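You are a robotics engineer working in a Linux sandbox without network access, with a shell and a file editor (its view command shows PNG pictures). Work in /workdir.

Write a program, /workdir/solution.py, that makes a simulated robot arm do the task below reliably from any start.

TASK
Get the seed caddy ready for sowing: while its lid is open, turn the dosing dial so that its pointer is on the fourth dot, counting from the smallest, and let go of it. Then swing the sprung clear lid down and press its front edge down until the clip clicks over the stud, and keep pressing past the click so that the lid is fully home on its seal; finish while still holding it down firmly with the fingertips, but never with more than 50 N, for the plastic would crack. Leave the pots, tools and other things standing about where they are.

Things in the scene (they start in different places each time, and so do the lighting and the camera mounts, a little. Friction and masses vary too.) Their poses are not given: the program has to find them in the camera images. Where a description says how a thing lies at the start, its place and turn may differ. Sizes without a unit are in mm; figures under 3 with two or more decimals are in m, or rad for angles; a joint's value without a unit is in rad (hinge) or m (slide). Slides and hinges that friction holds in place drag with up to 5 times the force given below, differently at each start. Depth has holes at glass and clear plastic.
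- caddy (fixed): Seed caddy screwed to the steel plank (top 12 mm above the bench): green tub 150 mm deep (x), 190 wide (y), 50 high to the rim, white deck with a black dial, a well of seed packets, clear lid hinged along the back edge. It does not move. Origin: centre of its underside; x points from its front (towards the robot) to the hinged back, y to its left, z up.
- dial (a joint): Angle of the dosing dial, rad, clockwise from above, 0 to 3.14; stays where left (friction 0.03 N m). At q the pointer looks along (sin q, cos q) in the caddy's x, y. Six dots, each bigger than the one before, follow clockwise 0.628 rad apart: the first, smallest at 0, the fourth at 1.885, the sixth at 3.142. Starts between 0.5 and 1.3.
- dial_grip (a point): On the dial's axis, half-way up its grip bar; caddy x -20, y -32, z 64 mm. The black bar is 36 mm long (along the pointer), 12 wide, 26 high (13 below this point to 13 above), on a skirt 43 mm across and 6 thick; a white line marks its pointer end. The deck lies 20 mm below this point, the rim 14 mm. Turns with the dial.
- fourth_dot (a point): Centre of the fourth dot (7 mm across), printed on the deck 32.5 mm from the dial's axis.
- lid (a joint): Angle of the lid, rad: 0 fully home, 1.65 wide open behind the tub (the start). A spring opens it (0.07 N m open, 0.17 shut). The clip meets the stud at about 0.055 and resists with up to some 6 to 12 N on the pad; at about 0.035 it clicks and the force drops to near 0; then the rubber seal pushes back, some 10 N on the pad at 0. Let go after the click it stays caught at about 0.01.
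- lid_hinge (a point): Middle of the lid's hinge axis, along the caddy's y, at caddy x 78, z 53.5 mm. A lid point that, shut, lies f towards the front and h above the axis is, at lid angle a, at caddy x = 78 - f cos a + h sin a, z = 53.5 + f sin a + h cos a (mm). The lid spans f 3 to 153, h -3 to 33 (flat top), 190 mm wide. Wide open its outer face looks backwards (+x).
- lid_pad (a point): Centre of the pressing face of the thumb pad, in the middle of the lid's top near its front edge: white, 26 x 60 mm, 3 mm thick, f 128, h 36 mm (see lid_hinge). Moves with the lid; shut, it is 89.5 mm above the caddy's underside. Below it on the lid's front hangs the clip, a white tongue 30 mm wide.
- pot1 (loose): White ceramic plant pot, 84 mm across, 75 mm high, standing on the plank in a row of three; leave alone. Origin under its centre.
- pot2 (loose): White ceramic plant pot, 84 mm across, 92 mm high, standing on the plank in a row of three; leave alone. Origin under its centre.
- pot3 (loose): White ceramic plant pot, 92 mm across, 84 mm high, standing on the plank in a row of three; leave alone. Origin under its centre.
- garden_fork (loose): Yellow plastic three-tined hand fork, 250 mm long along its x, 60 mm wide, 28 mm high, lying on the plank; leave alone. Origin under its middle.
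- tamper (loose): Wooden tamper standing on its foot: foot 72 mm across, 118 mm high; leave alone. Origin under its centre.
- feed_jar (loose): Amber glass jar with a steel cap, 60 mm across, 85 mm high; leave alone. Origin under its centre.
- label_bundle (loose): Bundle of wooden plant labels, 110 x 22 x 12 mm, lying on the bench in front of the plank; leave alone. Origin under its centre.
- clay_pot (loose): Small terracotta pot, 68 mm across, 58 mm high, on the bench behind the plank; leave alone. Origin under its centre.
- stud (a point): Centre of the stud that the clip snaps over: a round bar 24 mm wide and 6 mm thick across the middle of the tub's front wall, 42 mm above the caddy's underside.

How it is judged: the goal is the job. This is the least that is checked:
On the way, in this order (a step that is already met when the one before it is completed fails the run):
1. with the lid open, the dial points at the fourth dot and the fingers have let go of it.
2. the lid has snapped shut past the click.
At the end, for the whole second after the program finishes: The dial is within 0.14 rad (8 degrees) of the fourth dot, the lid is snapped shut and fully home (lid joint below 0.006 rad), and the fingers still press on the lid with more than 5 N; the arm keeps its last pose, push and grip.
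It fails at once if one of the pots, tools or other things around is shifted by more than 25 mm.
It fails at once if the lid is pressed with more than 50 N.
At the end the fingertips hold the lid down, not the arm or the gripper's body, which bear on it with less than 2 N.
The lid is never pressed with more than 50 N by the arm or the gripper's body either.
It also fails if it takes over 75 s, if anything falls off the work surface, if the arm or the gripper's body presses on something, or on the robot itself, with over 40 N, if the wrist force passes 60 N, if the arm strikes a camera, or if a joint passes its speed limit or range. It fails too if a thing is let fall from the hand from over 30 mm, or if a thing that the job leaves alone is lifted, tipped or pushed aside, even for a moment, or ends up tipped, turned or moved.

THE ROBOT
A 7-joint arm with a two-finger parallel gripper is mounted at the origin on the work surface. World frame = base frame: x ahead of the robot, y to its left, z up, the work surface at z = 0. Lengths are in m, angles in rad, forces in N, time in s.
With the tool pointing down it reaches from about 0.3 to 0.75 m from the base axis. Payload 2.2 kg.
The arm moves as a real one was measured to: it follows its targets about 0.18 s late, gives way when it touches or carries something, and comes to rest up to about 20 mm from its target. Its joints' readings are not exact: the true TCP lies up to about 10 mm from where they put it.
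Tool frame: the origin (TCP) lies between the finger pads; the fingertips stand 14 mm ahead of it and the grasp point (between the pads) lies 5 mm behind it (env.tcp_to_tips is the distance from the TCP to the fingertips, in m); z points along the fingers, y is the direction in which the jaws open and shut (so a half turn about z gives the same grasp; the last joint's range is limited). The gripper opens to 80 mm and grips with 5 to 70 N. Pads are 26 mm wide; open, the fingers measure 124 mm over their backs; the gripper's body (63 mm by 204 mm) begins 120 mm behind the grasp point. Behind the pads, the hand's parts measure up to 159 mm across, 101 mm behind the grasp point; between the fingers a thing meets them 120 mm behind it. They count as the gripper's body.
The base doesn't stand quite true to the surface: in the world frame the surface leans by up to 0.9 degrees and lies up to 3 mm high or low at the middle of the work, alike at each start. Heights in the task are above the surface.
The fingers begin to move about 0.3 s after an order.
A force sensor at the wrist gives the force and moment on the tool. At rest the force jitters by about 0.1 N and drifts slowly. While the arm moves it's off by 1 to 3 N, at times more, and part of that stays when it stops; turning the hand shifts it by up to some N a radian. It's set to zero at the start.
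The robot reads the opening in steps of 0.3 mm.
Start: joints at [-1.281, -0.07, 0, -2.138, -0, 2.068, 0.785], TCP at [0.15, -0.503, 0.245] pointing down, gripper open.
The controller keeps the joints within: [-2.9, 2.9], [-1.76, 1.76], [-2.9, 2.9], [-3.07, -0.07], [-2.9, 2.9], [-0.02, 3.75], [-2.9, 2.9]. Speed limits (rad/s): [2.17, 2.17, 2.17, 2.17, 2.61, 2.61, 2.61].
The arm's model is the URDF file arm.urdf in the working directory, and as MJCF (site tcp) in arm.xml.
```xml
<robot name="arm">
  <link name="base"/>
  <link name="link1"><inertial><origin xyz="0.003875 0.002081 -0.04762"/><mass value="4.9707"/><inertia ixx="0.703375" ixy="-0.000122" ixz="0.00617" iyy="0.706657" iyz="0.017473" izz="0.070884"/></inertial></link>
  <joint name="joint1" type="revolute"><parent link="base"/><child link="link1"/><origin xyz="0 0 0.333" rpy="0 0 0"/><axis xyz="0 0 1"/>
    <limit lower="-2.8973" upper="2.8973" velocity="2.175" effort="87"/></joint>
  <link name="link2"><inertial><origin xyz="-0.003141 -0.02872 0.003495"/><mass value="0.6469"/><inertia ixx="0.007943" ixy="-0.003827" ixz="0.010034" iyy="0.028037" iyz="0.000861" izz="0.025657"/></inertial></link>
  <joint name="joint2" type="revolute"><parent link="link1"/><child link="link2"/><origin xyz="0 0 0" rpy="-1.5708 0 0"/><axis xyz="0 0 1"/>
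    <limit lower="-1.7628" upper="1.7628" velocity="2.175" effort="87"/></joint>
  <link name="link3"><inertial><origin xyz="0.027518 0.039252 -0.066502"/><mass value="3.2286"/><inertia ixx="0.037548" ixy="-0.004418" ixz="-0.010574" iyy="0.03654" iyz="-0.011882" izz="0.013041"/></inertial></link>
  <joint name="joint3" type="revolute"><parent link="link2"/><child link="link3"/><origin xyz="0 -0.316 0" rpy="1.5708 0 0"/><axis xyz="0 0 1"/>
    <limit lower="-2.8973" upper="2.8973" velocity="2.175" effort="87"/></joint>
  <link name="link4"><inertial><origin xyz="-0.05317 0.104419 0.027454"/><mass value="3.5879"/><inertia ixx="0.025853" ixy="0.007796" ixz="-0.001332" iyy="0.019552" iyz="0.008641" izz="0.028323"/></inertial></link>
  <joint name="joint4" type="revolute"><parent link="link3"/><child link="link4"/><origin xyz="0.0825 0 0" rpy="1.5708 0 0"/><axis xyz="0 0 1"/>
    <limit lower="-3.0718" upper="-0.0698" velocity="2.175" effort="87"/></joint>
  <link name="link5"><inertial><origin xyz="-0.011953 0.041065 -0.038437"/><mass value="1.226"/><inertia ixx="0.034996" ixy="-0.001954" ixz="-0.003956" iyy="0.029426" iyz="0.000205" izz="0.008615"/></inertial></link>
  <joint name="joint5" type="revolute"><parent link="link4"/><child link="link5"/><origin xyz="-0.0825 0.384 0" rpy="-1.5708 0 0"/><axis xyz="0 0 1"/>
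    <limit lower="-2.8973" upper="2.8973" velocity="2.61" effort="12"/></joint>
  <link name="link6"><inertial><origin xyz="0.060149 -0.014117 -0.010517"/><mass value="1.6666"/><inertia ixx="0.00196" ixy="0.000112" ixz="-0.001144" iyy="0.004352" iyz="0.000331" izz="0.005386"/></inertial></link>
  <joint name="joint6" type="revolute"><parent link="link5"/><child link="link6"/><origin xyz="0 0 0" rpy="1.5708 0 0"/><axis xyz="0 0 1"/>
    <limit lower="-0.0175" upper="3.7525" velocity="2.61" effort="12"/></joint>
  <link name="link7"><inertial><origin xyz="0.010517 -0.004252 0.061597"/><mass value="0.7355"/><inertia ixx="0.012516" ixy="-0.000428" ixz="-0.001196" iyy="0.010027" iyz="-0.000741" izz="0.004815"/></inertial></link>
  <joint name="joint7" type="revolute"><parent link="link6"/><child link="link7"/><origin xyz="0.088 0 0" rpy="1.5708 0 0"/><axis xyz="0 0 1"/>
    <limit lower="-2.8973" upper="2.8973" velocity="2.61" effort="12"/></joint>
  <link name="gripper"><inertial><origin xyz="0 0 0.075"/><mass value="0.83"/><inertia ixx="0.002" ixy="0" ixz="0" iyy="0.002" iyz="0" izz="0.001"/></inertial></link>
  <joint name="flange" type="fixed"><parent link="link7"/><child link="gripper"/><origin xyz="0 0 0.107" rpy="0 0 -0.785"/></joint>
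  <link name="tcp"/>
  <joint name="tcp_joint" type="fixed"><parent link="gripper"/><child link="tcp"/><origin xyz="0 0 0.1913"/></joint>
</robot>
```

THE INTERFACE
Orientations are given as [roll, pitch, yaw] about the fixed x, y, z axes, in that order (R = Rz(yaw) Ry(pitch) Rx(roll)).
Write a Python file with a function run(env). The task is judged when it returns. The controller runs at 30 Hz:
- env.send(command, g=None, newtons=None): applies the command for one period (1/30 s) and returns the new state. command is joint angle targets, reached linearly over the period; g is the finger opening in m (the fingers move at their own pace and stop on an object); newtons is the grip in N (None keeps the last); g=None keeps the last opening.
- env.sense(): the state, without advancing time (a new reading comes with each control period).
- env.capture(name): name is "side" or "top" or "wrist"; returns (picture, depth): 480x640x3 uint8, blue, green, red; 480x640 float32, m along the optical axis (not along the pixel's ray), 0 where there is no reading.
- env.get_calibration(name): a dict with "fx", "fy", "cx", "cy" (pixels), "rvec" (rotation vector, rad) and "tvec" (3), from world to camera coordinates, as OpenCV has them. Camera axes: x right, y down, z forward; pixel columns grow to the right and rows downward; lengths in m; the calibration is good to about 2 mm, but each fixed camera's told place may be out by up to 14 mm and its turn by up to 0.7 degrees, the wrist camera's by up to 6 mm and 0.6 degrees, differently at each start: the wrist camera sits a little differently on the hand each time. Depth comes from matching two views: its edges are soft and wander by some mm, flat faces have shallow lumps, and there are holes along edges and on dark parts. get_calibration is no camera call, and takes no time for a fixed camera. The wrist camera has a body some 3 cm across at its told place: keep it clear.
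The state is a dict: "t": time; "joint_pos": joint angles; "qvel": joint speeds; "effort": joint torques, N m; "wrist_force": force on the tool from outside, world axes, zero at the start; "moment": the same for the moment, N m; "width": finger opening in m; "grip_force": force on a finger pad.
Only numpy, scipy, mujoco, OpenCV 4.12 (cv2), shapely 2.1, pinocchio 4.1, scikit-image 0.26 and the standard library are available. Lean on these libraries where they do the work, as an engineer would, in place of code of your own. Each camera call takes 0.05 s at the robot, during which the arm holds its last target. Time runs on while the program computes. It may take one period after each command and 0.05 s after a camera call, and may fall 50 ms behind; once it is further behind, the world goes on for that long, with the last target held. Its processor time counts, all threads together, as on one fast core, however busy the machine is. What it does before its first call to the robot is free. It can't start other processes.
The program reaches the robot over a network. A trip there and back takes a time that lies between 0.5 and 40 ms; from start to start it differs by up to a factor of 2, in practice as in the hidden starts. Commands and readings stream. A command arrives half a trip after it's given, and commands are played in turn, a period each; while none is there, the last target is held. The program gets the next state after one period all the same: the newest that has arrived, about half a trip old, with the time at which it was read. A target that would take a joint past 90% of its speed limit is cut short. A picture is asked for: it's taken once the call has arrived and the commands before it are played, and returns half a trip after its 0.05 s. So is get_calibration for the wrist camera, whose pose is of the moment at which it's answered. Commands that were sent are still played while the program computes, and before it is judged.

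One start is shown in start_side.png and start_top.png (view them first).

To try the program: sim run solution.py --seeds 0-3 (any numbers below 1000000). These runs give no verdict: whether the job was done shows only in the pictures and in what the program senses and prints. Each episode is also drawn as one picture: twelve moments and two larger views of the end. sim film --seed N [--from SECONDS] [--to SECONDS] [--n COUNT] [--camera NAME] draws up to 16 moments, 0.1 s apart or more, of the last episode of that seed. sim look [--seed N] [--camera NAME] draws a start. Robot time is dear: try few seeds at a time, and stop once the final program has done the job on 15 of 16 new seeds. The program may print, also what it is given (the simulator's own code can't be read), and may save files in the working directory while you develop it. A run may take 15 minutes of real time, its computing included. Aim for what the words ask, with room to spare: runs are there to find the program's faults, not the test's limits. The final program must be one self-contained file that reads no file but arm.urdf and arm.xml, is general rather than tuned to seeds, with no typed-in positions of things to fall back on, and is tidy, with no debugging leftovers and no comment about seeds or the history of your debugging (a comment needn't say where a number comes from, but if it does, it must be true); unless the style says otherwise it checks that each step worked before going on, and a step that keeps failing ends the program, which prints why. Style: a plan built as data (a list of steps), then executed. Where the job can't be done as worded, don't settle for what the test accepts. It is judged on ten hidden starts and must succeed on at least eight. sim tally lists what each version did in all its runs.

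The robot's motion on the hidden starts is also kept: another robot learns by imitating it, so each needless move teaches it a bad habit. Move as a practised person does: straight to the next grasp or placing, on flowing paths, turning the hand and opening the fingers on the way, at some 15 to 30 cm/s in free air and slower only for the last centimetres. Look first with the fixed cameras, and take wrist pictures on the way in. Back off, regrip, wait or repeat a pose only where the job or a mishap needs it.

View /workdir/start_side.png

View /workdir/start_top.png

```bash
cd /workdir; ls -la; cat arm.xml; sim --help; sim run --help; nproc
```

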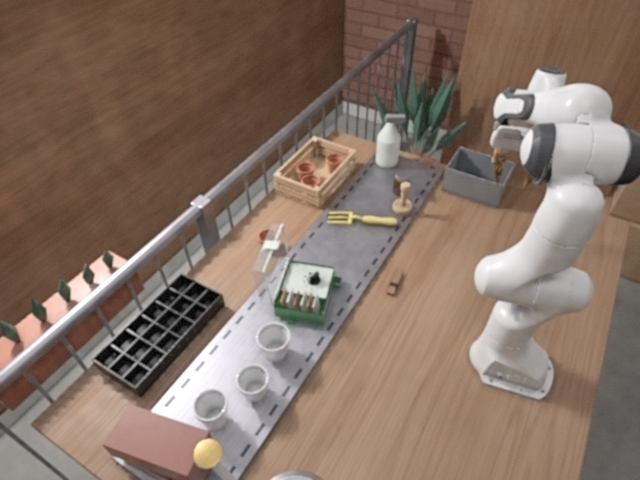

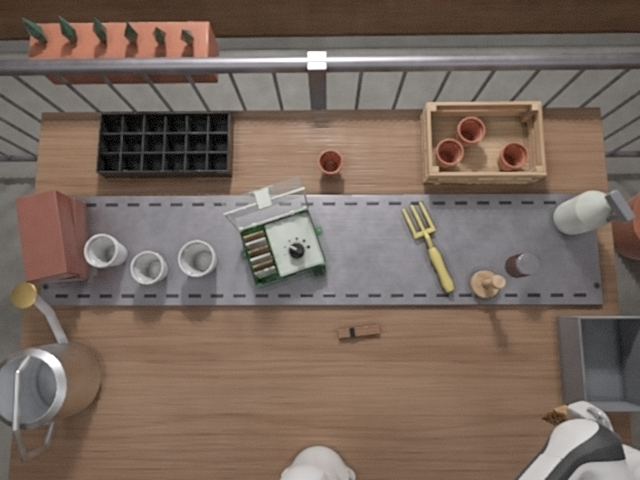

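```text
total 840
drwxr-xr-x  3 agent agent   4096 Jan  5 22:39 .
drwxr-xr-x 23 root  root    4096 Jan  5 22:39 ..
-rw-r--r--  1 agent agent   3568 Jan  1  1970 arm.urdf
-rw-r--r--  1 agent agent   2537 Jan  1  1970 arm.xml
drwxr-xr-x  2 agent agent   4096 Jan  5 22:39 pics
-rw-r--r--  1 agent agent 419140 Jan  1  1970 start_side.png
-rw-r--r--  1 agent agent 415860 Jan  1  1970 start_top.png
<mujoco model="arm">
  <compiler angle="radian" eulerseq="XYZ"/>
  <worldbody>
    <body name="link1" pos="0 0 0.333" euler="0 0 0">
      <joint name="joint1" axis="0 0 1" range="-2.8973 2.8973" armature="0.14"/>
      <inertial pos="0.003875 0.002081 -0.04762" mass="4.9707" fullinertia="0.703375 0.706657 0.070884 -0.000122 0.00617 0.017473"/>
      <body name="link2" pos="0 0 0" euler="-1.5708 0 0">
        <joint name="joint2" axis="0 0 1" range="-1.7628 1.7628" armature="0.252"/>
        <inertial pos="-0.003141 -0.02872 0.003495" mass="0.6469" fullinertia="0.007943 0.028037 0.025657 -0.003827 0.010034 0.000861"/>
        <body name="link3" pos="0 -0.316 0" euler="1.5708 0 0">
          <joint name="joint3" axis="0 0 1" range="-2.8973 2.8973" armature="0.127"/>
          <inertial pos="0.027518 0.039252 -0.066502" mass="3.2286" fullinertia="0.037548 0.03654 0.013041 -0.004418 -0.010574 -0.011882"/>
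          <body name="link4" pos="0.0825 0 0" euler="1.5708 0 0">
            <joint name="joint4" axis="0 0 1" range="-3.0718 -0.0698" armature="0.0602"/>
            <inertial pos="-0.05317 0.104419 0.027454" mass="3.5879" fullinertia="0.025853 0.019552 0.028323 0.007796 -0.001332 0.008641"/>
            <body name="link5" pos="-0.0825 0.384 0" euler="-1.5708 0 0">
              <joint name="joint5" axis="0 0 1" range="-2.8973 2.8973" armature="0.0346"/>
              <inertial pos="-0.011953 0.041065 -0.038437" mass="1.226" fullinertia="0.034996 0.029426 0.008615 -0.001954 -0.003956 0.000205"/>
              <body name="link6" pos="0 0 0" euler="1.5708 0 0">
                <joint name="joint6" axis="0 0 1" range="-0.0175 3.7525" armature="0.0386"/>
                <inertial pos="0.060149 -0.014117 -0.010517" mass="1.6666" fullinertia="0.00196 0.004352 0.005386 0.000112 -0.001144 0.000331"/>
                <body name="link7" pos="0.088 0 0" euler="1.5708 0 0">
                  <joint name="joint7" axis="0 0 1" range="-2.8973 2.8973" armature="0.025"/>
                  <inertial pos="0.010517 -0.004252 0.061597" mass="0.7355" fullinertia="0.012516 0.010027 0.004815 -0.000428 -0.001196 -0.000741"/>
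                  <body name="gripper" pos="0 0 0.107" euler="0 0 -0.785">
                    <inertial pos="0 0 0.075" mass="0.83" diaginertia="0.002 0.002 0.001"/>
                    <site name="tcp" pos="0 0 0.1913"/>
                  </body>
                </body>
              </body>
            </body>
          </body>
        </body>
      </body>
    </body>
  </worldbody>
</mujoco>usage: sim [-h] {run,look,film,tally} ...

positional arguments:
  {run,look,film,tally}

options:
  -h, --help            show this help message and exit
usage: sim run [-h] [--seeds SEEDS] [--film] program

positional arguments:
  program

options:
  -h, --help     show this help message and exit
  --seeds SEEDS
  --film
4
```

```bash
cd /workdir; mkdir -p dev data; sim look --help; sim film --help; cat > dev/grab.py <<'E'
import numpy as np, pickle, time, os
def run(env):
    d={}
    for n in ("top","side","wrist"):
        d[n]=(env.capture(n),env.get_calibration(n))
        print(n,d[n][1])
    print(env.sense(), env.tcp_to_tips, [a for a in dir(env) if not a.startswith('_')])
    d['s']=env.sense()
    k=len([f for f in os.listdir('/workdir/data') if f.startswith('g')])
    pickle.dump(d,open('/workdir/data/g%d_%d.pkl'%(k,int(abs(d['top'][1]['tvec'][0])*1e6)),'wb'))
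E
sim run dev/grab.py --seeds 0-5; ls data pics
```

```text
usage: sim look [-h] [--seed SEED] [--camera CAMERA]

options:
  -h, --help       show this help message and exit
  --seed SEED
  --camera CAMERA
usage: sim film [-h] [--seed SEED] [--from START] [--to STOP] [--n N]
                [--camera CAMERA]

options:
  -h, --help       show this help message and exit
  --seed SEED
  --from START
  --to STOP
  --n N
  --camera CAMERA
seed 0: ran (1.61 s)
  peaks (forces smoothed over 0.04 s; joint_speed as a share of its limit): {'wrist_N': 0.05, 'joint_speed': 0.0}
  printed:
    top {'fx': 464.2454802538995, 'fy': 464.2454802538995, 'cx': 318.91964996573336, 'cy': 240.7294363578945, 'rvec': array([ 2.15643256, -2.14420277,  0.15798707]), 'tvec': array([-0.02826352,  0.58927625,  1.20501403])}
    side {'fx': 468.6732456204315, 'fy': 468.6732456204315, 'cx': 319.5836448972024, 'cy': 241.60710538171094, 'rvec': array([ 0.72986541, -2.63695669,  1.06847931]), 'tvec': array([0.47790773, 0.30432922, 1.33564648])}
    wrist {'fx': 486.8102093828103, 'fy': 486.8102093828103, 'cx': 317.9911524074013, 'cy': 235.57152113250552, 'rvec': array([-0.44747468,  3.05017889,  0.38422935]), 'tvec': array([-0.01041705,  0.47568278,  0.54910481])}
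    {'t': 0.2917, 'joint_pos': array([-1.28099732e+00, -6.51510491e-02,  5.50239344e-07, -2.13777076e+00,
            2.18243111e-06,  2.06793686e+00,  7.84999595e-01]), 'qvel': array([ 4.18264066e-05, -1.02788903e-04, -2.76466698e-04,  7.44960606e-04,
           -4.01943370e-04, -3.52526295e-04,  6.60939809e-05]), 'effort': array([ -0.12752166, -28.85561055,  -0.18331083,  22.98372303,
             0.54844719,   2.4985577 ,  -0.08951538]), 'wrist_force': array([ 0.16540566, -0.29675761, -0.14569272]), 'moment': array([ 0.01248244,  0.00350671, -0.00166392]), 'grip_force': 0.0, 'width': 0.08058} 0.014 ['PlanningError', 'capture', 'get_calibration', 'send', 'sense', 'tcp_to_tips']
seed 1: ran (1.57 s)
  peaks (forces smoothed over 0.04 s; joint_speed as a share of its limit): {'wrist_N': 0.05, 'joint_speed': 0.0}
  printed:
    top {'fx': 464.2454802538995, 'fy': 464.2454802538995, 'cx': 318.91964996573336, 'cy': 240.7294363578945, 'rvec': array([ 2.17470506, -2.13940603,  0.1863878 ]), 'tvec': array([-0.03513356,  0.58128876,  1.17888973])}
    side {'fx': 468.6732456204315, 'fy': 468.6732456204315, 'cx': 319.5836448972024, 'cy': 241.60710538171094, 'rvec': array([ 0.69864013, -2.65180327,  1.08052266]), 'tvec': array([0.47025799, 0.30681526, 1.33350668])}
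    wrist {'fx': 486.8102093828103, 'fy': 486.8102093828103, 'cx': 317.9911524074013, 'cy': 235.57152113250552, 'rvec': array([-0.44747469,  3.05017878,  0.38422917]), 'tvec': array([-0.01042024,  0.47568352,  0.54910087])}
    {'t': 0.2583, 'joint_pos': array([-1.28099752e+00, -6.51486296e-02, -3.13739476e-06, -2.13776925e+00,
           -2.17009856e-06,  2.06793764e+00,  7.85002289e-01]), 'qvel': array([-0.0002791 , -0.0001057 ,  0.00018619, -0.00049002, -0.00069758,
           -0.00014067,  0.00018983]), 'effort': array([ -0.11885176, -28.85502125,  -0.19233006,  22.97394695,
             0.56361681,   2.48887245,  -0.08456555]), 'wrist_force': array([-0.17727814,  0.13474379, -0.10394218]), 'moment': array([-0.00427833,  0.00207849, -0.00150971]), 'grip_force': 0.0, 'width': 0.08058} 0.014 ['PlanningError', 'capture', 'get_calibration', 'send', 'sense', 'tcp_to_tips']
seed 2: ran (1.59 s)
  peaks (forces smoothed over 0.04 s; joint_speed as a share of its limit): {'wrist_N': 0.05, 'joint_speed': 0.0}
  printed:
    top {'fx': 464.2454802538995, 'fy': 464.2454802538995, 'cx': 318.91964996573336, 'cy': 240.7294363578945, 'rvec': array([ 2.13370648, -2.13496849,  0.12509073]), 'tvec': array([0.00526318, 0.58452195, 1.19080491])}
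    side {'fx': 468.6732456204315, 'fy': 468.6732456204315, 'cx': 319.5836448972024, 'cy': 241.60710538171094, 'rvec': array([ 0.75578734, -2.61981981,  1.08184552]), 'tvec': array([0.4934421 , 0.32666639, 1.33839995])}
    wrist {'fx': 486.8102093828103, 'fy': 486.8102093828103, 'cx': 317.9911524074013, 'cy': 235.57152113250552, 'rvec': array([-0.44747532,  3.05017864,  0.38422934]), 'tvec': array([-0.01042426,  0.47569054,  0.54909827])}
    {'t': 0.275, 'joint_pos': array([-1.28100359e+00, -6.51488121e-02, -4.94201923e-07, -2.13777228e+00,
            3.97994296e-07,  2.06793714e+00,  7.84999461e-01]), 'qvel': array([ 1.98521044e-04,  6.69405607e-05,  3.15858354e-05, -9.01372710e-04,
            1.48219867e-05, -1.60294671e-04,  8.60154238e-07]), 'effort': array([ -0.12114364, -28.85803199,  -0.17947954,  22.99561108,
             0.55851377,   2.48983154,  -0.10412828]), 'wrist_force': array([-0.25493224,  0.05604786,  0.11932246]), 'moment': array([0.0039016 , 0.00487333, 0.00057291]), 'grip_force': 0.0, 'width': 0.08058} 0.014 ['PlanningError', 'capture', 'get_calibration', 'send', 'sense', 'tcp_to_tips']
seed 3: ran (1.61 s)
  peaks (forces smoothed over 0.04 s; joint_speed as a share of its limit): {'wrist_N': 0.05, 'joint_speed': 0.0}
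  printed:
    top {'fx': 464.2454802538995, 'fy': 464.2454802538995, 'cx': 318.91964996573336, 'cy': 240.7294363578945, 'rvec': array([ 2.18659588, -2.15524037,  0.11265115]), 'tvec': array([-0.04288242,  0.56349092,  1.24189048])}
    side {'fx': 468.6732456204315, 'fy': 468.6732456204315, 'cx': 319.5836448972024, 'cy': 241.60710538171094, 'rvec': array([ 0.73244678, -2.64475537,  1.07818059]), 'tvec': array([0.48510384, 0.30218397, 1.3438129 ])}
    wrist {'fx': 486.8102093828103, 'fy': 486.8102093828103, 'cx': 317.9911524074013, 'cy': 235.57152113250552, 'rvec': array([-0.44747468,  3.05017889,  0.38422935]), 'tvec': array([-0.01041911,  0.4756846 ,  0.54910276])}
    {'t': 0.2917, 'joint_pos': array([-1.28100054e+00, -6.51463773e-02, -3.09498378e-06, -2.13777017e+00,
            1.25999977e-06,  2.06793750e+00,  7.85001086e-01]), 'qvel': array([ 6.10792500e-05, -5.67431116e-04, -1.81846422e-04, -3.35309529e-04,
           -4.87916619e-06, -9.62743349e-05,  3.77622329e-05]), 'effort': array([ -0.11887258, -28.86531116,  -0.20572866,  22.97850408,
             0.55296494,   2.50081357,  -0.08690872]), 'wrist_force': array([ 0.03200194, -0.17526445,  0.04847728]), 'moment': array([-0.00037427, -0.0022047 , -0.00240606]), 'grip_force': 0.0, 'width': 0.08058} 0.014 ['PlanningError', 'capture', 'get_calibration', 'send', 'sense', 'tcp_to_tips']
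seed 4: ran (1.61 s)
  peaks (forces smoothed over 0.04 s; joint_speed as a share of its limit): {'wrist_N': 0.05, 'joint_speed': 0.0}
  printed:
    top {'fx': 464.2454802538995, 'fy': 464.2454802538995, 'cx': 318.91964996573336, 'cy': 240.7294363578945, 'rvec': array([ 2.11434404, -2.18593175,  0.15546441]), 'tvec': array([-0.01248469,  0.59446005,  1.20003054])}
    side {'fx': 468.6732456204315, 'fy': 468.6732456204315, 'cx': 319.5836448972024, 'cy': 241.60710538171094, 'rvec': array([ 0.73314602, -2.62215406,  1.06825637]), 'tvec': array([0.49111284, 0.30575165, 1.33000298])}
    wrist {'fx': 486.8102093828103, 'fy': 486.8102093828103, 'cx': 317.9911524074013, 'cy': 235.57152113250552, 'rvec': array([-0.44747468,  3.05017889,  0.38422935]), 'tvec': array([-0.01042014,  0.47568164,  0.54910019])}
    {'t': 0.2917, 'joint_pos': array([-1.28100165e+00, -6.51469159e-02, -4.11326656e-07, -2.13776665e+00,
           -1.89416600e-06,  2.06793613e+00,  7.85001734e-01]), 'qvel': array([ 1.66182807e-04,  5.09961268e-04,  6.86525764e-05, -1.07440521e-04,
            5.67162476e-06,  5.83256720e-05,  4.68882279e-04]), 'effort': array([ -0.11571005, -28.87597421,  -0.19783769,  22.99721763,
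             0.55090241,   2.49281256,  -0.08311024]), 'wrist_force': array([-0.11385439, -0.05196047, -0.26443397]), 'moment': array([-0.00280419, -0.00382605,  0.00749042]), 'grip_force': 0.0, 'width': 0.08058} 0.014 ['PlanningError', 'capture', 'get_calibration', 'send', 'sense', 'tcp_to_tips']
seed 5: ran (1.56 s)
  peaks (forces smoothed over 0.04 s; joint_speed as a share of its limit): {'wrist_N': 0.05, 'joint_speed': 0.0}
  printed:
    top {'fx': 464.2454802538995, 'fy': 464.2454802538995, 'cx': 318.91964996573336, 'cy': 240.7294363578945, 'rvec': array([ 2.14551401, -2.1704086 ,  0.15792865]), 'tvec': array([-0.02809817,  0.57830407,  1.21525972])}
    side {'fx': 468.6732456204315, 'fy': 468.6732456204315, 'cx': 319.5836448972024, 'cy': 241.60710538171094, 'rvec': array([ 0.69689567, -2.64759032,  1.05129769]), 'tvec': array([0.48151257, 0.29648204, 1.35051562])}
    wrist {'fx': 486.8102093828103, 'fy': 486.8102093828103, 'cx': 317.9911524074013, 'cy': 235.57152113250552, 'rvec': array([-0.44747473,  3.05017886,  0.38422875]), 'tvec': array([-0.01042225,  0.47569039,  0.5491007 ])}
    {'t': 0.25, 'joint_pos': array([-1.28100013e+00, -6.51462083e-02, -3.60817801e-06, -2.13776833e+00,
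           -1.32546232e-06,  2.06793496e+00,  7.85000618e-01]), 'qvel': array([-3.71282331e-04, -2.15391652e-04,  5.90276657e-04, -5.78987948e-05,
            6.33112576e-04, -4.98373939e-04,  3.42984573e-04]), 'effort': array([ -0.11662087, -28.86673561,  -0.18081983,  22.99560069,
             0.54821577,   2.49657845,  -0.10392531]), 'wrist_force': array([ 0.01392823, -0.29030585, -0.12976988]), 'moment': array([ 0.00056956, -0.00139435,  0.00361427]), 'grip_force': 0.0, 'width': 0.08058} 0.014 ['PlanningError', 'capture', 'get_calibration', 'send', 'sense', 'tcp_to_tips']
6 run
data:
g0_35133.pkl
g1_5263.pkl
g2_42882.pkl
g3_28263.pkl
g4_28098.pkl
g5_12484.pkl

pics:
```

```bash
cd /workdir; cat > dev/v.py <<'E'
import pickle,glob,cv2,numpy as np,mujoco
rows=[]
for f in sorted(glob.glob('data/g*.pkl')):
    d=pickle.load(open(f,'rb'))
    r=[]
    for n,(u,v) in (('top',(300,235)),('side',(305,275))):
        (im,dp),c=d[n]
        R=cv2.Rodrigues(c['rvec'])[0]
        V,U=np.mgrid[:480,:640]
        P=(np.stack([(U-c['cx'])/c['fx']*dp,(V-c['cy'])/c['fy']*dp,dp],-1)-c['tvec'])@R
        z=cv2.applyColorMap(np.clip(P[...,2]/0.12*255,0,255).astype('u1'),cv2.COLORMAP_JET); z[dp==0]=0
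        for a in (im,z): r.append(cv2.resize(a[v-75:v+75,u-100:u+100],None,fx=2,fy=2,interpolation=cv2.INTER_CUBIC))
    rows.append(np.hstack(r))
cv2.imwrite('pics/a.png',np.vstack(rows))
cv2.imwrite('pics/w.png',d['wrist'][0][0])
m=mujoco.MjModel.from_xml_path('arm.xml');D=mujoco.MjData(m);D.qpos[:]=d['s']['joint_pos'];mujoco.mj_forward(m,D)
p=D.site_xpos[0];Rt=D.site_xmat[0].reshape(3,3);c=d['wrist'][1];R=cv2.Rodrigues(c['rvec'])[0]
print(p,Rt);print(Rt.T@(-R.T@c['tvec']-p),Rt.T@R.T)
for n in('top','side'):
    c=d[n][1];R=cv2.Rodrigues(c['rvec'])[0];print(-R.T@c['tvec'])
E
python3 dev/v.py
```

View /workdir/pics/a.png

View /workdir/pics/w.png

```text
[ 0.14993771 -0.50281566  0.24260635] [[ 2.85751624e-01 -9.58302788e-01 -1.33290541e-03]
 [-9.58292269e-01 -2.85754733e-01  4.48991943e-03]
 [-4.68358634e-03 -5.68881586e-06 -9.99989032e-01]]
[ 0.07143347  0.01016422 -0.1718087 ] [[ 1.37355256e-03 -9.69956729e-01 -2.43273625e-01]
 [ 9.99998167e-01  1.65684231e-03 -9.59887502e-04]
 [ 1.33411538e-03 -2.43271860e-01  9.69957227e-01]]
[ 0.42003332 -0.02448561  1.27144971]
[0.033231   0.85868927 1.16838875]
```

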